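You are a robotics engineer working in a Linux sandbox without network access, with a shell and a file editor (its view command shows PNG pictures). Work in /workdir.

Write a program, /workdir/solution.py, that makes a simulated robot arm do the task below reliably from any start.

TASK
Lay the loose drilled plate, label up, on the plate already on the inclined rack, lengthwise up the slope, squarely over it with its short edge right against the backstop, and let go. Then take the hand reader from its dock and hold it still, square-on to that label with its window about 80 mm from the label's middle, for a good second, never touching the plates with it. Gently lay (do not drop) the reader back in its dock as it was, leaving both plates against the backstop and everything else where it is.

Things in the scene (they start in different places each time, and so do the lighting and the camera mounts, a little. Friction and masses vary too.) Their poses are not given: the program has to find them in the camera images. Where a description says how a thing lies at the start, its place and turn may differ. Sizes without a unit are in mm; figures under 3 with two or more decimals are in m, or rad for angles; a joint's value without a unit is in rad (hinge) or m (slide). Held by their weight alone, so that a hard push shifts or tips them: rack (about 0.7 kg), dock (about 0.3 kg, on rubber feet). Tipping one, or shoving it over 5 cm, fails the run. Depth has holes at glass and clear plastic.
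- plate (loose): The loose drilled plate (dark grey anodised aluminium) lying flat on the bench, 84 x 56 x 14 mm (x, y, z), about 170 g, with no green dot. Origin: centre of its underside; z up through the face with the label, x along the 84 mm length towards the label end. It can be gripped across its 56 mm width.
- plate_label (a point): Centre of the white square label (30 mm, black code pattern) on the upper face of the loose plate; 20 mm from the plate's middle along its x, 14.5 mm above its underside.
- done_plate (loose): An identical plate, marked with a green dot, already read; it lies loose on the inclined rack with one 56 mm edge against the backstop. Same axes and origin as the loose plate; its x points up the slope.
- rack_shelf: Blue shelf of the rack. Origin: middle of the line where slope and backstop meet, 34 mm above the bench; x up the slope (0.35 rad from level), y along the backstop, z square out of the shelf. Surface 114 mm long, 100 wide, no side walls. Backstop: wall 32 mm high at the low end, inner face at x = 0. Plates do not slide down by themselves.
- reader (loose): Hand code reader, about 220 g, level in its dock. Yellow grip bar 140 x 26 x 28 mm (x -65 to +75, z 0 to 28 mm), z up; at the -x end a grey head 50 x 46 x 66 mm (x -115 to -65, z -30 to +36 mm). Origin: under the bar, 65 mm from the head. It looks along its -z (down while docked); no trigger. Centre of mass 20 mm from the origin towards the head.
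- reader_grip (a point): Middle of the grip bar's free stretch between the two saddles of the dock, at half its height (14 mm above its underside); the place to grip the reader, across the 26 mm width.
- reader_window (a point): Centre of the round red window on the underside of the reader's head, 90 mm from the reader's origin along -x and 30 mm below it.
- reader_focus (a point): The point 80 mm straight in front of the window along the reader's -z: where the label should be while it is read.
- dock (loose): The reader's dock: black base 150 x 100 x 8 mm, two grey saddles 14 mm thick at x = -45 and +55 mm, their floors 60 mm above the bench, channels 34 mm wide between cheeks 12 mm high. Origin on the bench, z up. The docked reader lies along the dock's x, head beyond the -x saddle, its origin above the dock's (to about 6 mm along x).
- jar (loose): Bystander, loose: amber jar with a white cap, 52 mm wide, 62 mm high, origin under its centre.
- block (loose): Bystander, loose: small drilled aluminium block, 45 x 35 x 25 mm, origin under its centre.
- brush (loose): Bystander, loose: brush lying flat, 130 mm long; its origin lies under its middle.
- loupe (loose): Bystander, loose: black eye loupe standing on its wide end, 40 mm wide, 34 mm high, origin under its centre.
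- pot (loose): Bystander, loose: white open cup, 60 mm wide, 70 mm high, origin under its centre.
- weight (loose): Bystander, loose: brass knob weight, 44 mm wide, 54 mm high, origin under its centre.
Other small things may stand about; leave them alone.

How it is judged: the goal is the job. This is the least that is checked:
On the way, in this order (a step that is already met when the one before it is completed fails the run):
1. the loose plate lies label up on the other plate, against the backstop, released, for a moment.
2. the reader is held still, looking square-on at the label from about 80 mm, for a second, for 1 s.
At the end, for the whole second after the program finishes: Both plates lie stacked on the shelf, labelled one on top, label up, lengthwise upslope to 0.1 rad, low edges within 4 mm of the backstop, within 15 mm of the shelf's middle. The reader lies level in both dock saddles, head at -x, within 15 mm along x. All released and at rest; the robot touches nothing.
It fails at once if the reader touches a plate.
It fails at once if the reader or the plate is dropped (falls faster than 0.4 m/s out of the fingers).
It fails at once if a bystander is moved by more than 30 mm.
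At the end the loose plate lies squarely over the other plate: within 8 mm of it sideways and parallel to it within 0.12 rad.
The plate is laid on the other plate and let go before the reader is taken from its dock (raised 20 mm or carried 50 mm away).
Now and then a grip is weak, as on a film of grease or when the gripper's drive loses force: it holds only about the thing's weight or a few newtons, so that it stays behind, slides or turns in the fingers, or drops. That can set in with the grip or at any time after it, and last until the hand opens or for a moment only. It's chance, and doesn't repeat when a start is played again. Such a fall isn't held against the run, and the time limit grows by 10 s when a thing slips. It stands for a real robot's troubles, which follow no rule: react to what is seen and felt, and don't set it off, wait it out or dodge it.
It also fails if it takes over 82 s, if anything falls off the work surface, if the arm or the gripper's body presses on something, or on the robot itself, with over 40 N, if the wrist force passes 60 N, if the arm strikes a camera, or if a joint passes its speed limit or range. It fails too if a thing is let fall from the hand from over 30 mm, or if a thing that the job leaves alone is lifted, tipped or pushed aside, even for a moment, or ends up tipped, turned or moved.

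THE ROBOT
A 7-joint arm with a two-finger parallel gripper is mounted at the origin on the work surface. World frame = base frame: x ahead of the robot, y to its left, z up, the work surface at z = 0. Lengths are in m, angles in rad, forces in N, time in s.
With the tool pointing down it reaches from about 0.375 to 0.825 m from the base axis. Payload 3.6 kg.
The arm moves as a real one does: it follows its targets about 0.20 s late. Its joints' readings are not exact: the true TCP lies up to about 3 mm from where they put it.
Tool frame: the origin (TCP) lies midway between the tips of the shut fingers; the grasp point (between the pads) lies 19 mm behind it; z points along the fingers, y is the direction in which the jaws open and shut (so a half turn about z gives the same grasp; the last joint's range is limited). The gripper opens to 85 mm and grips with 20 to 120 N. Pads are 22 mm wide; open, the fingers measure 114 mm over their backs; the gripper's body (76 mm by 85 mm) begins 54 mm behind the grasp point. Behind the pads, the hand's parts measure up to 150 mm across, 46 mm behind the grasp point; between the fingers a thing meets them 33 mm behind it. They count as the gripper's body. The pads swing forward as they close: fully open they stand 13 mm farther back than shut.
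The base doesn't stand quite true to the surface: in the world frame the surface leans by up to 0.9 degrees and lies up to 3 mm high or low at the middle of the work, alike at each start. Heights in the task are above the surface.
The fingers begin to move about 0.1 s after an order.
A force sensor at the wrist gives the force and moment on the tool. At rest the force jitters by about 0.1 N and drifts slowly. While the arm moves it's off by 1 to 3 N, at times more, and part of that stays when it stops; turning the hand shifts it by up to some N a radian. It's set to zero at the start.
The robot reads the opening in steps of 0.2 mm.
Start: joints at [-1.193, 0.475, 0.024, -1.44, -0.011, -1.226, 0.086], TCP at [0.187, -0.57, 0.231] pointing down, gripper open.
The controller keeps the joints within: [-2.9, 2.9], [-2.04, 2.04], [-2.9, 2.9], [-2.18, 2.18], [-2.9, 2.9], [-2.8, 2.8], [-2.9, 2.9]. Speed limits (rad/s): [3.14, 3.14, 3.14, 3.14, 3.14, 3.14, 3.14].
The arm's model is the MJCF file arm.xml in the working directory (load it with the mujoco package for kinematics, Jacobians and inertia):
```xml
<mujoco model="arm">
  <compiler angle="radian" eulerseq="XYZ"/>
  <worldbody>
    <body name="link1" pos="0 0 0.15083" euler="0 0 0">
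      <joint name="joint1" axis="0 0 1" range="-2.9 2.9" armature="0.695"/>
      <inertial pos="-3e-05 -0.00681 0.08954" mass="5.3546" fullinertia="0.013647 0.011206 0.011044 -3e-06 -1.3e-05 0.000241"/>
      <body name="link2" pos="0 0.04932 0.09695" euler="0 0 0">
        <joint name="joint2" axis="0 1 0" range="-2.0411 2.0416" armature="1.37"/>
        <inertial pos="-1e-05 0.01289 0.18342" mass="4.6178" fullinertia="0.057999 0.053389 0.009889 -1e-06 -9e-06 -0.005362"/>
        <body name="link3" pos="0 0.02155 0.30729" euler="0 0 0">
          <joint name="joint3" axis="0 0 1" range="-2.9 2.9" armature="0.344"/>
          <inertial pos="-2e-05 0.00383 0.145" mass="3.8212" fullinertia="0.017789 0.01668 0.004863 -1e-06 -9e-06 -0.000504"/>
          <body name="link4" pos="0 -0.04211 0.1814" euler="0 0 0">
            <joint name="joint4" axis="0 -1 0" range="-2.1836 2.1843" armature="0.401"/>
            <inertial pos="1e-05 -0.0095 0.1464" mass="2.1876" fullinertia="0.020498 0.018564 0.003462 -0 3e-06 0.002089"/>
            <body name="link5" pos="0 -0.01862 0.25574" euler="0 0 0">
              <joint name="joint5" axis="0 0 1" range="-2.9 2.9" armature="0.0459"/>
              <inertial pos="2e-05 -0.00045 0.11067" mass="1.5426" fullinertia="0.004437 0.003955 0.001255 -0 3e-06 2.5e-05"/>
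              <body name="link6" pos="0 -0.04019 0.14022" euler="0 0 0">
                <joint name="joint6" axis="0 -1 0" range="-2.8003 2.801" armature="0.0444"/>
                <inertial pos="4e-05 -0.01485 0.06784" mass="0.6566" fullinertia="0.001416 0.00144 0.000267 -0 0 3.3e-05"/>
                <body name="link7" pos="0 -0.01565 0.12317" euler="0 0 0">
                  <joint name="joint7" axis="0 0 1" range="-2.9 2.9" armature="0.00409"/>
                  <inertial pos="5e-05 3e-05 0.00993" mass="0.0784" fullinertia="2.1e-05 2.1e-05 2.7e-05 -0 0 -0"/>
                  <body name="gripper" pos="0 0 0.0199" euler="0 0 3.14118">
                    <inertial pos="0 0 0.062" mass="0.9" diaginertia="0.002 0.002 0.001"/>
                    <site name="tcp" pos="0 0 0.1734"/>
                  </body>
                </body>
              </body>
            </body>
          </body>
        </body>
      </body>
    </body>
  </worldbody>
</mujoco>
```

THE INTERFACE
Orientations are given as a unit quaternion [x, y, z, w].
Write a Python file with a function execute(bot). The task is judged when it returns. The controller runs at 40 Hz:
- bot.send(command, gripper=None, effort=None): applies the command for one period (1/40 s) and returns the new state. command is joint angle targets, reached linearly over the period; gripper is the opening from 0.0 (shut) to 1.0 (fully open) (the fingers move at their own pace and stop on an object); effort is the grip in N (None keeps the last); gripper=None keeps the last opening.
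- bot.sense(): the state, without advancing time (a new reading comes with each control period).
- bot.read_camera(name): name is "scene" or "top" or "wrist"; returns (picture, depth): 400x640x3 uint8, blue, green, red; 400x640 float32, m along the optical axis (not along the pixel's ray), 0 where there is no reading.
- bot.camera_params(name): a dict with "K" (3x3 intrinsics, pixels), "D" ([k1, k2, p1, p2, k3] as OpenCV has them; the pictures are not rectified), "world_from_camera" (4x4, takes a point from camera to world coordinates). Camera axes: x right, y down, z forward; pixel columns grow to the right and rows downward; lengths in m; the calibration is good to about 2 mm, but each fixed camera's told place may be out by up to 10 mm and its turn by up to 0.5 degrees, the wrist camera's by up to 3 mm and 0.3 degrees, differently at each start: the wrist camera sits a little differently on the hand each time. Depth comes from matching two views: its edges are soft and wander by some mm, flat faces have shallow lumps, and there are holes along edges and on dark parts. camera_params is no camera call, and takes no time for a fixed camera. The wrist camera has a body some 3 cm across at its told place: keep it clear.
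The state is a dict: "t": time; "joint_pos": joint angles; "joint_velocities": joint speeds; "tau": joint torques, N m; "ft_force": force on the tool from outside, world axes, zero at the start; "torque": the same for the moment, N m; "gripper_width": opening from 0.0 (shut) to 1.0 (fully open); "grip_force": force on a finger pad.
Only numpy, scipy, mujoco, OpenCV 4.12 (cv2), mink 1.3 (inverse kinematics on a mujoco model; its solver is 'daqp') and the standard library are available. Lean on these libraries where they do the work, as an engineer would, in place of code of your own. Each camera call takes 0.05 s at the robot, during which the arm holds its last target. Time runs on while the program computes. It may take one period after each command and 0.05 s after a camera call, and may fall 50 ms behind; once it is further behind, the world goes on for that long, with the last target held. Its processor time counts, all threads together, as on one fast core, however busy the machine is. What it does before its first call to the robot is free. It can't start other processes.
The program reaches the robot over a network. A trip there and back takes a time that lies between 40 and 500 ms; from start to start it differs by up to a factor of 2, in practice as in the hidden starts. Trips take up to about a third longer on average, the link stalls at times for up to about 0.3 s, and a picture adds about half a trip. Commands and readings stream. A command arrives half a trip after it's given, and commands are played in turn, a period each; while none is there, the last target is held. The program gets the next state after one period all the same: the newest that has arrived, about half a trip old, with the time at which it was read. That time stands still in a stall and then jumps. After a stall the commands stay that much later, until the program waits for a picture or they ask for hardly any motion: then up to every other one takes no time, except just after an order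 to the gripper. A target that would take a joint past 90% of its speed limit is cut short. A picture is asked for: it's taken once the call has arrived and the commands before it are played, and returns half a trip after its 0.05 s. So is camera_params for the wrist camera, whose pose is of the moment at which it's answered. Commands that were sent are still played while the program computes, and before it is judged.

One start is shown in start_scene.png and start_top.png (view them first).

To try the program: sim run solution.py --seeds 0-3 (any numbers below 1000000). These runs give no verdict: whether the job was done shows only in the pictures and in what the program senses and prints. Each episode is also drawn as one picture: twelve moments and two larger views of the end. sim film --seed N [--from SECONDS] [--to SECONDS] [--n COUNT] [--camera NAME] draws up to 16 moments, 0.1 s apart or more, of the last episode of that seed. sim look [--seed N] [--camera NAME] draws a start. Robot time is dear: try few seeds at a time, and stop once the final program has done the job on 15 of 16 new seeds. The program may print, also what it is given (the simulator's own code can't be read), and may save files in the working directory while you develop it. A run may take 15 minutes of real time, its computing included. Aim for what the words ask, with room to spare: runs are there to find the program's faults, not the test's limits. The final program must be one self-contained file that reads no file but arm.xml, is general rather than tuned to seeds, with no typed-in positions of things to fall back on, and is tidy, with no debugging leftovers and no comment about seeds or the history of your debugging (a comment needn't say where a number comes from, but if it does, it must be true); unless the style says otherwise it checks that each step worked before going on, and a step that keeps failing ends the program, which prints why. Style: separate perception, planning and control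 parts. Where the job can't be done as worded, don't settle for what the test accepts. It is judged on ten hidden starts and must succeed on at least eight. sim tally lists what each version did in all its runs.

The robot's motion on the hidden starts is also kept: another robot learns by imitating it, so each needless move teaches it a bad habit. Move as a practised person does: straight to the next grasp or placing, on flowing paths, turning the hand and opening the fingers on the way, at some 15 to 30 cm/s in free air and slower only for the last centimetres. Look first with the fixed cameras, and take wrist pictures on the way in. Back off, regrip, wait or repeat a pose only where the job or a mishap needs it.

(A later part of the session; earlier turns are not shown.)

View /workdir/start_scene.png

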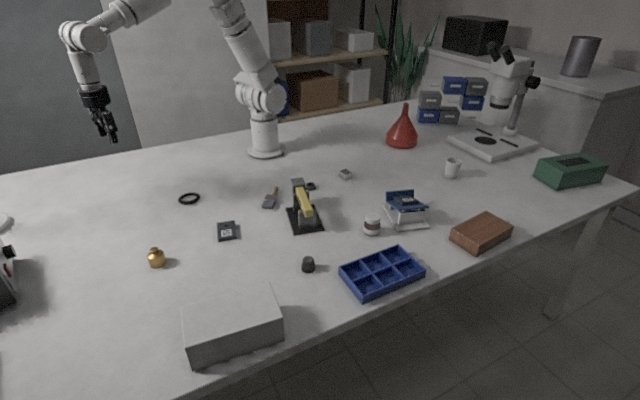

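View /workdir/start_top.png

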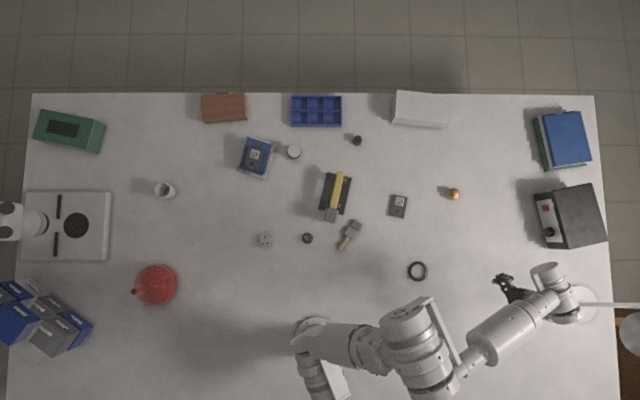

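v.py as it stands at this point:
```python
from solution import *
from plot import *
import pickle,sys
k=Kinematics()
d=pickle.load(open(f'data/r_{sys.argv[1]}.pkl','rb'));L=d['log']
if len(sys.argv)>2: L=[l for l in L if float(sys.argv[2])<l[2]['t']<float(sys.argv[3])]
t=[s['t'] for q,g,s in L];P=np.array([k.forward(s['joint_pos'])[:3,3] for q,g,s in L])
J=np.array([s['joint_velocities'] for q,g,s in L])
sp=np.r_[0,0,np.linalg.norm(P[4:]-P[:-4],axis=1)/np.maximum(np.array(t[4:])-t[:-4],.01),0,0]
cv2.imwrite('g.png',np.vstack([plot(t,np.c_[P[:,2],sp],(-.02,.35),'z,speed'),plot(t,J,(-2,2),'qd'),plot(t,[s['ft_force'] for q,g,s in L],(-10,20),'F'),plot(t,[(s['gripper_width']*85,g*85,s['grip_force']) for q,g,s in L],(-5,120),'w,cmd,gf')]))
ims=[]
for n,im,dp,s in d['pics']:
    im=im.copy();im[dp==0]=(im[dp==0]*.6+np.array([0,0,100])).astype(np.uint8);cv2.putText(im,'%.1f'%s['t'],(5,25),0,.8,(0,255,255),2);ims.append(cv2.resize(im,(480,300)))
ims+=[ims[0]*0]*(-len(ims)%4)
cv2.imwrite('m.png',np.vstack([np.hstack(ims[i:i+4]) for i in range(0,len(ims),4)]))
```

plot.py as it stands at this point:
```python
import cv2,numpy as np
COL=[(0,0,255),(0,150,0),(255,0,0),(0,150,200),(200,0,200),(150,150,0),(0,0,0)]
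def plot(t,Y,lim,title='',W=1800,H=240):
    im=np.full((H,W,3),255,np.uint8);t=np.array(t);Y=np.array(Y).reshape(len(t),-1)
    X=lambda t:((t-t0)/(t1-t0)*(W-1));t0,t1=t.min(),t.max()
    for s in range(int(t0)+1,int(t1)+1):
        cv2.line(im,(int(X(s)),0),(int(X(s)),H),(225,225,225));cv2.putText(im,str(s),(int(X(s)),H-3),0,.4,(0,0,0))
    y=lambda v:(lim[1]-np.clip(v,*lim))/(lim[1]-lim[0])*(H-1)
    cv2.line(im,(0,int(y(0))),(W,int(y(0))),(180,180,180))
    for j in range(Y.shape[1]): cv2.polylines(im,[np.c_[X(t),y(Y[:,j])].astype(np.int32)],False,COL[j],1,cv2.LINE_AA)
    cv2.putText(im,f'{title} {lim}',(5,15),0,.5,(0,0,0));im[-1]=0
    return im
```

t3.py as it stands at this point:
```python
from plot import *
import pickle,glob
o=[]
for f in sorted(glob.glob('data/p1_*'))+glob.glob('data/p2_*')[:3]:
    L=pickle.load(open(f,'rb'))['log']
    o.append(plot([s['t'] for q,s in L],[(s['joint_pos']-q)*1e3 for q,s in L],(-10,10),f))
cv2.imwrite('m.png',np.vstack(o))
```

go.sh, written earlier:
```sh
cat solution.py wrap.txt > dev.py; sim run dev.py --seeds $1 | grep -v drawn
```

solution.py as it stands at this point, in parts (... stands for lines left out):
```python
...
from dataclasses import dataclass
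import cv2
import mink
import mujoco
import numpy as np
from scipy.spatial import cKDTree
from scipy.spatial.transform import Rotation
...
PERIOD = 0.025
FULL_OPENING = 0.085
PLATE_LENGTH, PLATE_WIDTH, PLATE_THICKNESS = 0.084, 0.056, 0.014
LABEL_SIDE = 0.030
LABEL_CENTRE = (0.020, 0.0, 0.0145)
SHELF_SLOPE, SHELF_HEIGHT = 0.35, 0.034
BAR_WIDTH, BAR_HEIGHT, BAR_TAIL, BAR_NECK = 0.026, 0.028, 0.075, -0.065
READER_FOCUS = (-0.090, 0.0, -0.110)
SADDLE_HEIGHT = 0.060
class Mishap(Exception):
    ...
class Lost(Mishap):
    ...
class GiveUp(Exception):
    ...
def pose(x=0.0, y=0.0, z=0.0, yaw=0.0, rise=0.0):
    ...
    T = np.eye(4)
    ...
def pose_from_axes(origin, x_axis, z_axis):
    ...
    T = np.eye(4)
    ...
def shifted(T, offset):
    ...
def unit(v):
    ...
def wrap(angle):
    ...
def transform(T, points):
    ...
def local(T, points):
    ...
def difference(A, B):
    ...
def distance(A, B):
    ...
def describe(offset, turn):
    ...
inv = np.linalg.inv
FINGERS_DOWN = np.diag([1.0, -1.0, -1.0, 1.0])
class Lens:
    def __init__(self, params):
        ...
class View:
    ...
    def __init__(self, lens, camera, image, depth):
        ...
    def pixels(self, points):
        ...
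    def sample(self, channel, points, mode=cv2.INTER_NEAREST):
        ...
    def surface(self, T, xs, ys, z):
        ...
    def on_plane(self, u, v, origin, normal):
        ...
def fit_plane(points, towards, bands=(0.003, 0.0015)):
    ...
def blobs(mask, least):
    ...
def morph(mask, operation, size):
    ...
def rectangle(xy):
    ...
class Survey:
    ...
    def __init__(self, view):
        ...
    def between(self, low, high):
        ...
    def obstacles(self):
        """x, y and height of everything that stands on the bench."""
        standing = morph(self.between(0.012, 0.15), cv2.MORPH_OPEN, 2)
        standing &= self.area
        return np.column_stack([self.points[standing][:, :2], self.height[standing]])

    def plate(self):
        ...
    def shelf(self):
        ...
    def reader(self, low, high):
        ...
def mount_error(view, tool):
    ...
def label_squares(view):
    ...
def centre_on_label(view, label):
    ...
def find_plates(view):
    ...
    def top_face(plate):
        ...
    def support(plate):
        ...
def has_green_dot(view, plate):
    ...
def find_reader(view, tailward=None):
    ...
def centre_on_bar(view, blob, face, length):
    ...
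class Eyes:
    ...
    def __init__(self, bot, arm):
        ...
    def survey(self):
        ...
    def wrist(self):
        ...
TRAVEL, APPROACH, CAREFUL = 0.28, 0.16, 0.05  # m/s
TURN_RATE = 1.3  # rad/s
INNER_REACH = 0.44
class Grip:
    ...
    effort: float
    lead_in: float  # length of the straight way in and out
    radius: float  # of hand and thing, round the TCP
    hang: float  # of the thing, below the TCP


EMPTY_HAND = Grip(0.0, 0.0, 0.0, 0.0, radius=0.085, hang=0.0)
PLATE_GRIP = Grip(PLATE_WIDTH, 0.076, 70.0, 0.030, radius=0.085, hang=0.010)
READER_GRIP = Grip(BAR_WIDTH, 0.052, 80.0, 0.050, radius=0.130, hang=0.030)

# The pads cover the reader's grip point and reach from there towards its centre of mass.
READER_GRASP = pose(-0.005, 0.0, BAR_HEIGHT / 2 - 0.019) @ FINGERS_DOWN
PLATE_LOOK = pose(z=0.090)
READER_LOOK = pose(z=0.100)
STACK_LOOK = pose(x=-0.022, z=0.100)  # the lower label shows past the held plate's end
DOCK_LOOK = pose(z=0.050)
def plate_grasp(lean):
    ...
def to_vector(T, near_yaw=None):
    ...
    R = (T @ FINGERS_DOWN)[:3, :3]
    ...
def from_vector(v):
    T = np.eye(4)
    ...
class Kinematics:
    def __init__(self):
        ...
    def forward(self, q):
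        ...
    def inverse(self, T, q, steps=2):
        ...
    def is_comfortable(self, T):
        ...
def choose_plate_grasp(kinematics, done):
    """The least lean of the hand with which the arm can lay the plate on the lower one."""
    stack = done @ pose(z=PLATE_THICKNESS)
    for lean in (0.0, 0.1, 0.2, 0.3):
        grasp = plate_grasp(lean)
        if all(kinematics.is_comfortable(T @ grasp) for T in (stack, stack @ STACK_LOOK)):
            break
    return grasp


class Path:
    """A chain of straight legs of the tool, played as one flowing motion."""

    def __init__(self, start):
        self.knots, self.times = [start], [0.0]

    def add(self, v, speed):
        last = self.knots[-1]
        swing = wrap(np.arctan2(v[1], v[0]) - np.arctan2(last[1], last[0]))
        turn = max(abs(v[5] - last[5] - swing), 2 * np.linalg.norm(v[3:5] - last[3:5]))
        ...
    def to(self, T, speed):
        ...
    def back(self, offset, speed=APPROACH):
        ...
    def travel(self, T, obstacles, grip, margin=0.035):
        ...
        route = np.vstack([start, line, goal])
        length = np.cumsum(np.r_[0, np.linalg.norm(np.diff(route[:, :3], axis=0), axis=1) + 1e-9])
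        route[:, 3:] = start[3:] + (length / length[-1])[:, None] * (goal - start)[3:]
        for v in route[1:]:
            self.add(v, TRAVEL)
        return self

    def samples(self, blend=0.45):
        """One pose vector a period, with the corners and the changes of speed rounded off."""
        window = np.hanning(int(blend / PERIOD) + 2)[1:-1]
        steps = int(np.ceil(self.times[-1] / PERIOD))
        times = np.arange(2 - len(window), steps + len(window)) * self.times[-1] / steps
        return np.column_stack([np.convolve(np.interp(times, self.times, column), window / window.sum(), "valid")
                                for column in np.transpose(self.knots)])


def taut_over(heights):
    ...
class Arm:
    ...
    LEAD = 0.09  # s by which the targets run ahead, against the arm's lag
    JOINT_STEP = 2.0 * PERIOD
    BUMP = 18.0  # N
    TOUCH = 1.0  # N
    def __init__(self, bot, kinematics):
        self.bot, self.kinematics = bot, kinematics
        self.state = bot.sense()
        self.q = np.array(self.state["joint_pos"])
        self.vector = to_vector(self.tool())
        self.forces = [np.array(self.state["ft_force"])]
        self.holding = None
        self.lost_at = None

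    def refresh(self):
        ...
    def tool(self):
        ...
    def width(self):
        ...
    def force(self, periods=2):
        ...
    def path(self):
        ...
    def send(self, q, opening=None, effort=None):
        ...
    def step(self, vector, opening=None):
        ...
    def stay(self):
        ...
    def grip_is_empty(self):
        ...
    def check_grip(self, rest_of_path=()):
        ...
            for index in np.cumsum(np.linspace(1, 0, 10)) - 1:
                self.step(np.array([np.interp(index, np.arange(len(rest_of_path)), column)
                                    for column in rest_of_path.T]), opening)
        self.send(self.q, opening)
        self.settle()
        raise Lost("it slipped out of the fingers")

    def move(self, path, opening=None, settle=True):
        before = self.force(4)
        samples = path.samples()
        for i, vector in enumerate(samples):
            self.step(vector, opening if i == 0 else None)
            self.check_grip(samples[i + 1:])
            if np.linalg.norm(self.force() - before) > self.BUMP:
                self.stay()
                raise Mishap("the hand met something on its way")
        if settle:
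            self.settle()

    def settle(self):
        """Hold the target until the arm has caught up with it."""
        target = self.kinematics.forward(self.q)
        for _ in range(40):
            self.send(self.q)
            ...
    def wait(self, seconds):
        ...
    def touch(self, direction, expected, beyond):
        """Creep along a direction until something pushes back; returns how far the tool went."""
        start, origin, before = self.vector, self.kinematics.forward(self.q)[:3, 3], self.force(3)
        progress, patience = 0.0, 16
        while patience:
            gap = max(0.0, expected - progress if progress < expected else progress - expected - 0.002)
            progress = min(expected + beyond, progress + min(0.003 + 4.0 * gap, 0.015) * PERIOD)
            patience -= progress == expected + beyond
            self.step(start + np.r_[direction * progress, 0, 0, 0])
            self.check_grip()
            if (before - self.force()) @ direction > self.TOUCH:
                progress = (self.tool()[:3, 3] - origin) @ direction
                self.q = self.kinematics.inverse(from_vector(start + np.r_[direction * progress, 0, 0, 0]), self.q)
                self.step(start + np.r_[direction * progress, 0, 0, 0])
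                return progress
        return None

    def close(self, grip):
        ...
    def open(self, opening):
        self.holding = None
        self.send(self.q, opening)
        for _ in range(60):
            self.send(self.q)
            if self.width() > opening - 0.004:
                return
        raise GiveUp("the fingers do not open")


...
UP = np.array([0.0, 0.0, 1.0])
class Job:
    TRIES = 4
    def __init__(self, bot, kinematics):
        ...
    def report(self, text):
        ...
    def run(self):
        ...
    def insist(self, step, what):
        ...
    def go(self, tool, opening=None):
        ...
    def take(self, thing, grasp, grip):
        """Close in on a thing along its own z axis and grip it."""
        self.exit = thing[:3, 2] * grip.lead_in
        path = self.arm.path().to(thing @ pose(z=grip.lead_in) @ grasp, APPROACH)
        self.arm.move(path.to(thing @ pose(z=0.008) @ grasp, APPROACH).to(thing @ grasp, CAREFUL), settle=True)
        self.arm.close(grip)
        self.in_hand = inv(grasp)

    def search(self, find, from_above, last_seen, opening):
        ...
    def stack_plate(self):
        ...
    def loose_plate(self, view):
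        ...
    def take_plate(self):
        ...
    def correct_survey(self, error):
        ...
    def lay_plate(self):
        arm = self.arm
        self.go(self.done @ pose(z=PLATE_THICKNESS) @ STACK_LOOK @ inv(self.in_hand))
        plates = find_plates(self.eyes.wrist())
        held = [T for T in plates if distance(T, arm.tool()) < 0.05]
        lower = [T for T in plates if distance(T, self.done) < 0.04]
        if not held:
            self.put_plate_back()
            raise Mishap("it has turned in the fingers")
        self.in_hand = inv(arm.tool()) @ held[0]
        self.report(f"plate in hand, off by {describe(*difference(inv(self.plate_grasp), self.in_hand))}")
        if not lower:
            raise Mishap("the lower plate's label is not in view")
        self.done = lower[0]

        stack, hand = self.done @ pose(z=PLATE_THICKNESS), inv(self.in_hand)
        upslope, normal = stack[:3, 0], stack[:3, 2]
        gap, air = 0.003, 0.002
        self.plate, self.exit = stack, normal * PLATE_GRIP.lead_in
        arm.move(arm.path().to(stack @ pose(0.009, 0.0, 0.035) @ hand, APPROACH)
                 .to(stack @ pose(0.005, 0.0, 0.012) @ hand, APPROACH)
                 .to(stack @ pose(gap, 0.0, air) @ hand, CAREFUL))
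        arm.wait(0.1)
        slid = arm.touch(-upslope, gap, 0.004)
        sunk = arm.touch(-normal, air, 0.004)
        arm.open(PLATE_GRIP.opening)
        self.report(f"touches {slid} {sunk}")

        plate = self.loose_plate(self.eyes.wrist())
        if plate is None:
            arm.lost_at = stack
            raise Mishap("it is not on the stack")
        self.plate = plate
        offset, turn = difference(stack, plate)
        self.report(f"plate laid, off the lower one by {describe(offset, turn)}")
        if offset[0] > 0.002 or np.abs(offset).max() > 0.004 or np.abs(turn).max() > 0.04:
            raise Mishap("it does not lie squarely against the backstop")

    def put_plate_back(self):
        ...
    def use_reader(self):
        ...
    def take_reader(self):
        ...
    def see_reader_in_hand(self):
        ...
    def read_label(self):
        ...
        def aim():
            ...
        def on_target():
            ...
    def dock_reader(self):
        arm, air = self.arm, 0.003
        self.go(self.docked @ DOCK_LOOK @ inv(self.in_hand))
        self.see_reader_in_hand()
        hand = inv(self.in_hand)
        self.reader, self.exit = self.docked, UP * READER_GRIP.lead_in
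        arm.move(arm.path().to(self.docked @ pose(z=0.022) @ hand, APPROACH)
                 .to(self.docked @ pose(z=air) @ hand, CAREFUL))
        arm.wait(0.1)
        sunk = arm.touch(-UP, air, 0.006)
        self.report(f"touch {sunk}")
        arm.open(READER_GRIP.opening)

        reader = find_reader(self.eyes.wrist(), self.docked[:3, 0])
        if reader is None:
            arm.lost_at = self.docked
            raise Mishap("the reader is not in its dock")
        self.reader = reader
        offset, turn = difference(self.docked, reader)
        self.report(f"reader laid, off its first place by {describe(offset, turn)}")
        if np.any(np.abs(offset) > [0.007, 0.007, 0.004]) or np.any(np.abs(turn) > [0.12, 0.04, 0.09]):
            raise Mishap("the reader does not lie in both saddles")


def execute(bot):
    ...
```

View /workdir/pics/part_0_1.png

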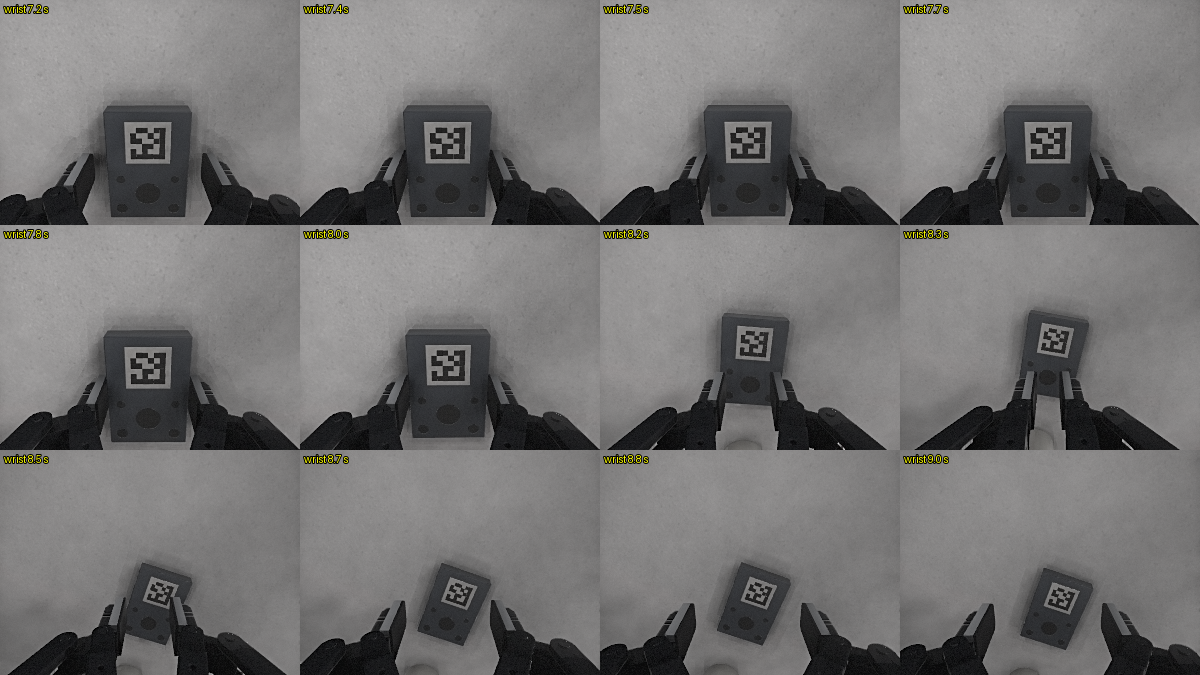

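```bash
cd /workdir; python - <<'E'
s=open('solution.py').read()
s=s.replace("""        standing = morph(self.between(0.012, 0.15), cv2.MORPH_OPEN, 2)
        standing &= self.area
""","""        standing = morph(self.between(0.012, 0.13), cv2.MORPH_OPEN, 3) & self.between(0.012, 0.13)
""")
s=s.replace("""    def move(self, path, opening=None, settle=True):
        before = self.force(4)
        samples = path.samples()
        for i, vector in enumerate(samples):
            self.step(vector, opening if i == 0 else None)
            self.check_grip(samples[i + 1:])
            if np.linalg.norm(self.force() - before) > self.BUMP:
                self.stay()
                raise Mishap("the hand met something on its way")
        if settle:
            self.settle()
""","""    def move(self, path, opening=None):
        \"\"\"Follow a path; the fingers take a new opening once its first leg is behind.\"\"\"
        samples = path.samples()
        clear = min(int((path.times[1] + Path.BLEND) / PERIOD), len(samples) - 1)
        for i, vector in enumerate(samples):
            self.step(vector, opening if i == clear else None)
            self.check_grip(samples[i + 1:])
            if i > Path.BLEND / PERIOD and np.linalg.norm(self.force() - self.free_force) > self.BUMP:
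                self.stay()
                raise Mishap("the hand met something on its way")
        self.settle()
        self.free_force = self.force(4)
""")
s=s.replace("""        self.holding = None
        self.lost_at = None
""","""        self.free_force = self.force()  # the reading when the hand last rested in the air
        self.holding = None
        self.lost_at = None
""")
s=s.replace(", CAREFUL), settle=True)",", CAREFUL))")
s=s.replace('''played as one flowing motion."""
''','''played as one flowing motion."""

    BLEND = 0.45  # s
''').replace("def samples(self, blend=0.45):","def samples(self):").replace("int(blend / PERIOD)","int(self.BLEND / PERIOD)")
s=s.replace("0.076, 70.0","0.076, 50.0").replace("0.052, 80.0","0.052, 70.0")
s=s.replace("gap = max(0.0, expected - progress if progress < expected else progress - expected - 0.002)","gap = max(0.0, abs(expected - progress) - 0.001)").replace("min(0.003 + 4.0 * gap, 0.015)","min(0.002 + 6.0 * gap, 0.012)")
open('solution.py','w').write(s)
E
bash go.sh 0-2
```

```text
seed 0: ran (34.5 s)
  peaks (forces smoothed over 0.04 s; joint_speed as a share of its limit): {'wrist_N': 13.72, 'joint_speed': 0.36}
  printed:
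     10.0 s  plate in hand, off by [-0.6 -0.  -0.5] mm, [-0.003 -0.001  0.003] rad
     14.1 s  touches 0.0027084936110833946 0.0015710686384232168
     14.3 s  plate laid, off the lower one by [-0.4 -0.4  0.3] mm, [0.001 0.009 0.001] rad
     18.9 s  trying to read the label and dock the reader: the fingers closed to 41 mm
     25.1 s  reader in hand, off by [ 0.2  0.6 -0.6] mm, [-0.002  0.002 -0.011] rad
     25.1 s  reader's focus off the label by [ 0.3  2.1 -0.5] mm, [0.002 0.002 0.001] rad
     26.4 s  reader in hand, off by [ 0.2  0.7 -0.6] mm, [ 0.002  0.002 -0.013] rad
     26.4 s  reader's focus off the label by [-0.6 -1.3 -0.2] mm, [-0.001  0.002 -0.003] rad
     29.3 s  reader in hand, off by [ 0.2 -0.3 -0.7] mm, [-0.001  0.001  0.009] rad
     31.3 s  touch 0.002467617684027895
     32.0 s  reader laid, off its first place by [-0.   0.5 -0. ] mm, [0.005 0.011 0.007] rad
     33.1 s  done
    tag 60377
seed 1: ran (30.56 s)
  peaks (forces smoothed over 0.04 s; joint_speed as a share of its limit): {'wrist_N': 12.28, 'joint_speed': 0.5}
  printed:
     10.8 s  plate in hand, off by [-0.3  0.   0.1] mm, [-0.001  0.002  0.001] rad
     14.9 s  touches 0.0029484635250125527 0.0010224215144687074
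     15.2 s  plate laid, off the lower one by [-0.1 -0.5  0.6] mm, [ 0.013  0.008 -0.001] rad
     22.1 s  reader in hand, off by [0.  0.  0.1] mm, [0.002 0.008 0.003] rad
     22.1 s  reader's focus off the label by [-2.1 -3.2  1.4] mm, [-0.002  0.008 -0.005] rad
     23.4 s  reader in hand, off by [ 0.  -0.1  0.1] mm, [-0.     0.008  0.003] rad
     23.4 s  reader's focus off the label by [-1.8 -3.4  1.3] mm, [-0.002  0.008 -0.005] rad
     25.7 s  reader in hand, off by [-0.   0.   0.2] mm, [0.001 0.01  0.002] rad
     27.5 s  touch 0.0020159448111985723
     28.1 s  reader laid, off its first place by [ 0.  -0.   0.5] mm, [0.002 0.009 0.004] rad
     29.2 s  done
    tag 36466
seed 2: ran (30.24 s)
  peaks (forces smoothed over 0.04 s; joint_speed as a share of its limit): {'wrist_N': 9.77, 'joint_speed': 0.54}
  printed:
     10.9 s  plate in hand, off by [-0.9 -0.4 -0.1] mm, [-0.005  0.002  0.   ] rad
     14.4 s  touches 0.0025206500238316824 0.0011270232896827773
     14.6 s  plate laid, off the lower one by [-0.2  0.5  0.6] mm, [-0.002  0.007 -0.003] rad
     21.9 s  reader in hand, off by [-0.2 -0.6 -0.3] mm, [-0.004  0.01   0.005] rad
     21.9 s  reader's focus off the label by [ 0.6 -2.5 -0.1] mm, [-0.002  0.009 -0.004] rad
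     23.2 s  reader in hand, off by [-0.3 -0.7 -0.3] mm, [-0.006  0.01   0.007] rad
     23.2 s  reader's focus off the label by [ 0.5 -2.4 -0.1] mm, [-0.001  0.01  -0.004] rad
     25.2 s  reader in hand, off by [-0.2 -0.4 -0.3] mm, [-0.006  0.01   0.   ] rad
     27.2 s  touch 0.002534509593331513
     27.8 s  reader laid, off its first place by [-0.1  0.3 -0. ] mm, [-0.006  0.009 -0.001] rad
     28.8 s  done
    tag 86163
3 run
```

```bash
cd /workdir; python v.py 60377; ls -t pics | head -3; cp pics/$(ls -t pics | grep _2.png | head -1) f.png
```

View /workdir/m.png

View /workdir/g.png

View /workdir/f.png

```text
film_19_2.png
film_19_1.png
film_19_0.png
```

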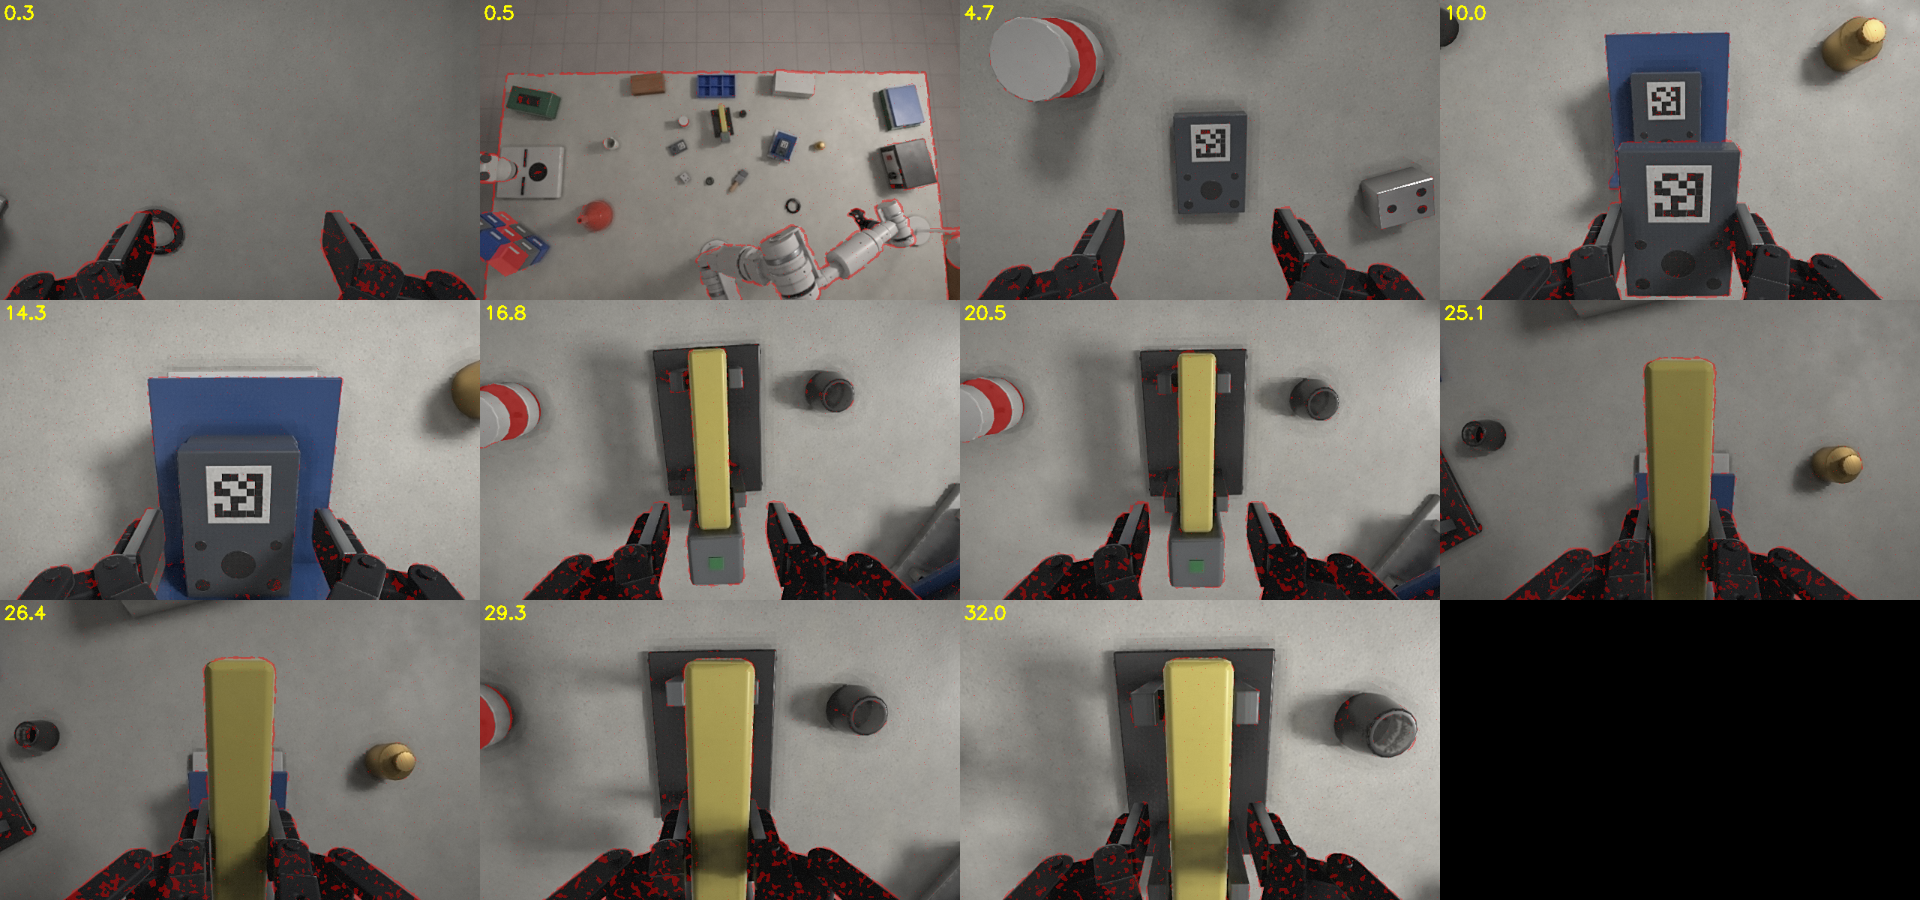

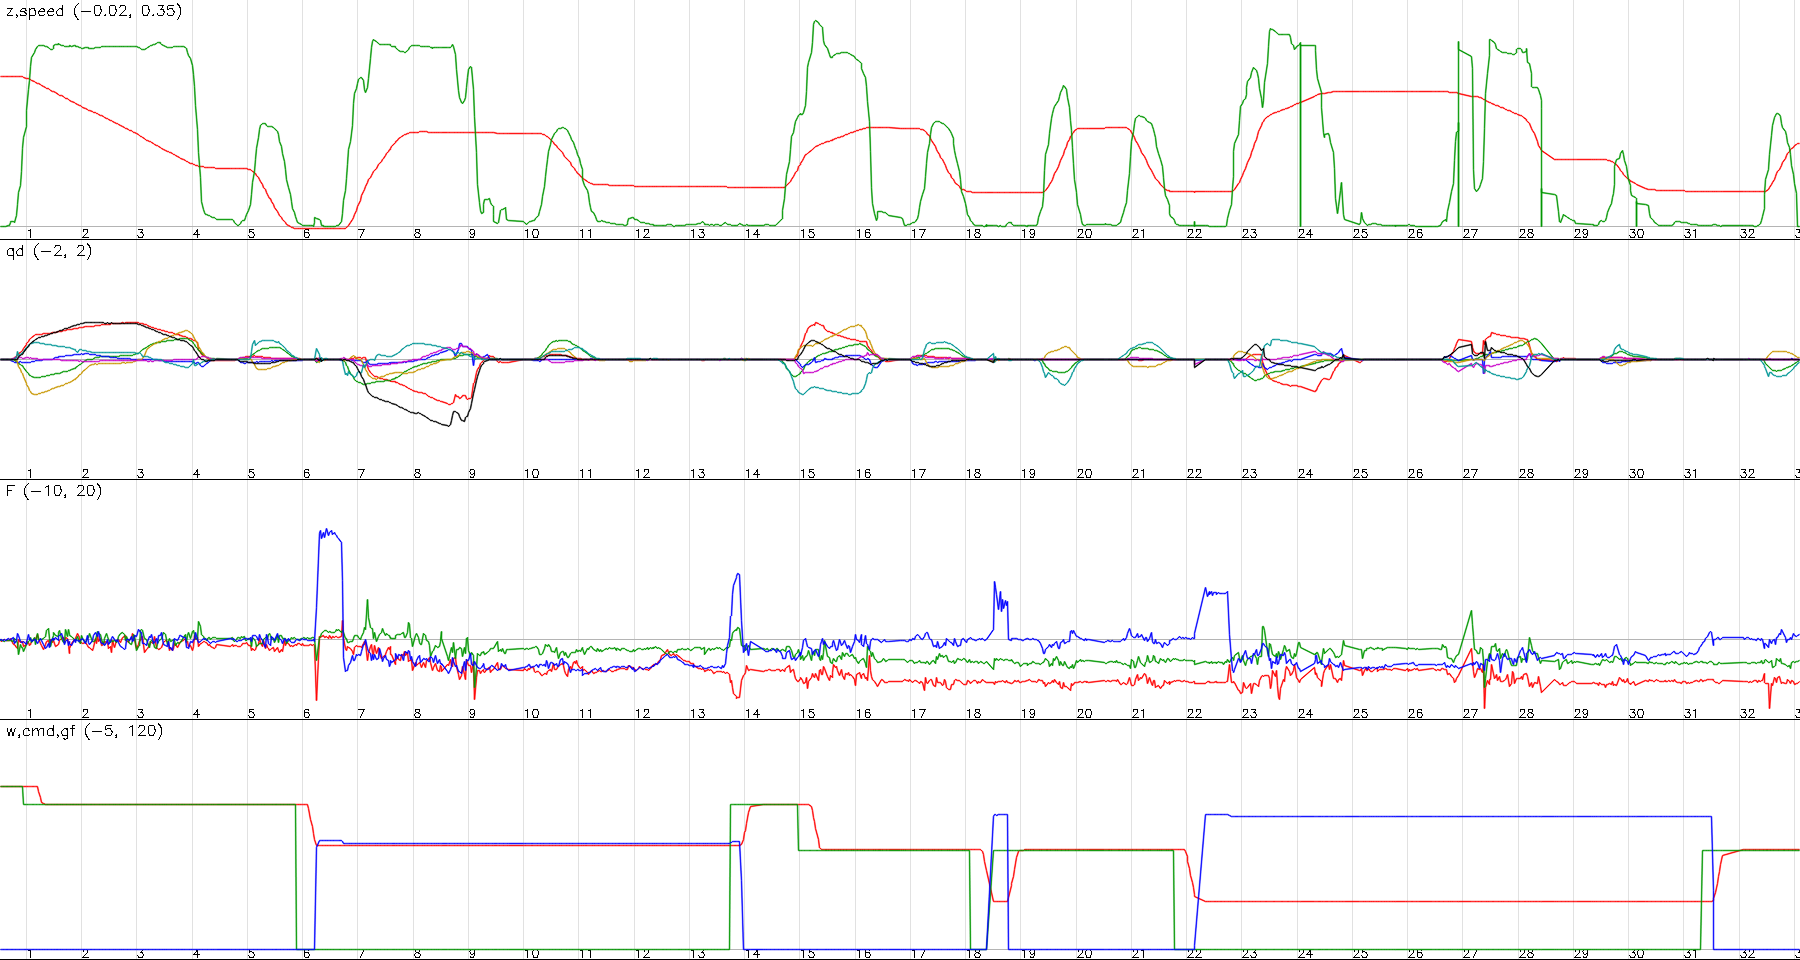

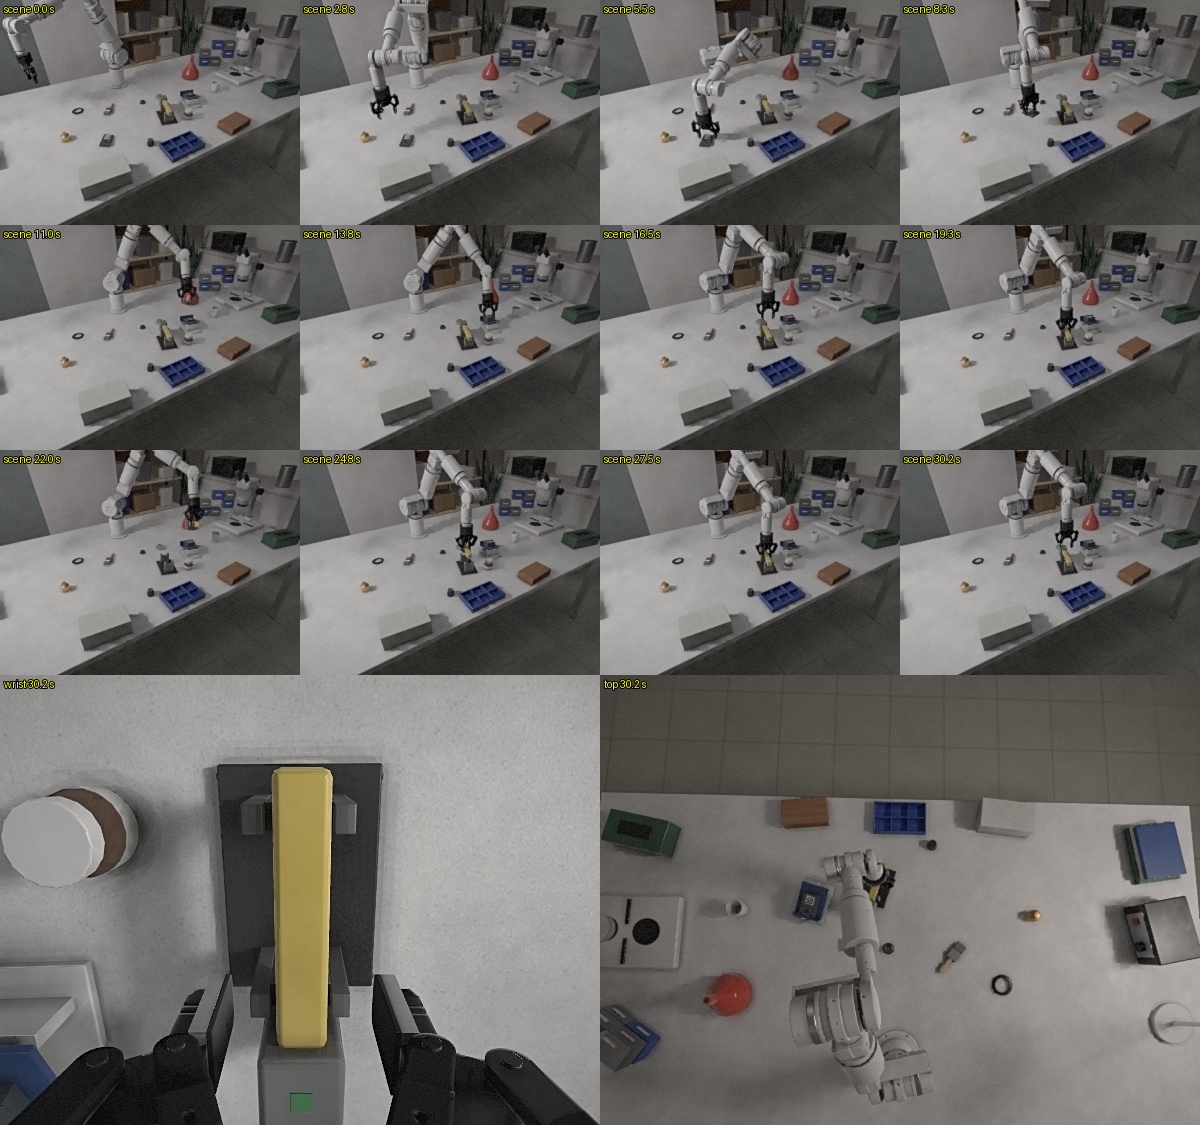

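```bash
cd /workdir; cat > t3.py <<'E'
from plot import *
import pickle,glob,sys
o=[]
for f in sys.argv[1:]:
    L=pickle.load(open(f'data/r_{f}.pkl','rb'))['log']
    t=[s['t'] for q,g,s in L]
    o.append(plot(t,[(s['joint_pos']-q)*1e3 for q,g,s in L],(-12,12),f,H=300))
    o.append(plot(t,[(s['tau'][0],s['joint_velocities'][0]*20) for q,g,s in L],(-15,15),'tau1, qd1*20',H=200))
cv2.imwrite('m.png',np.vstack(o))
E
python t3.py 60377 36466 86163
```

View /workdir/m.png

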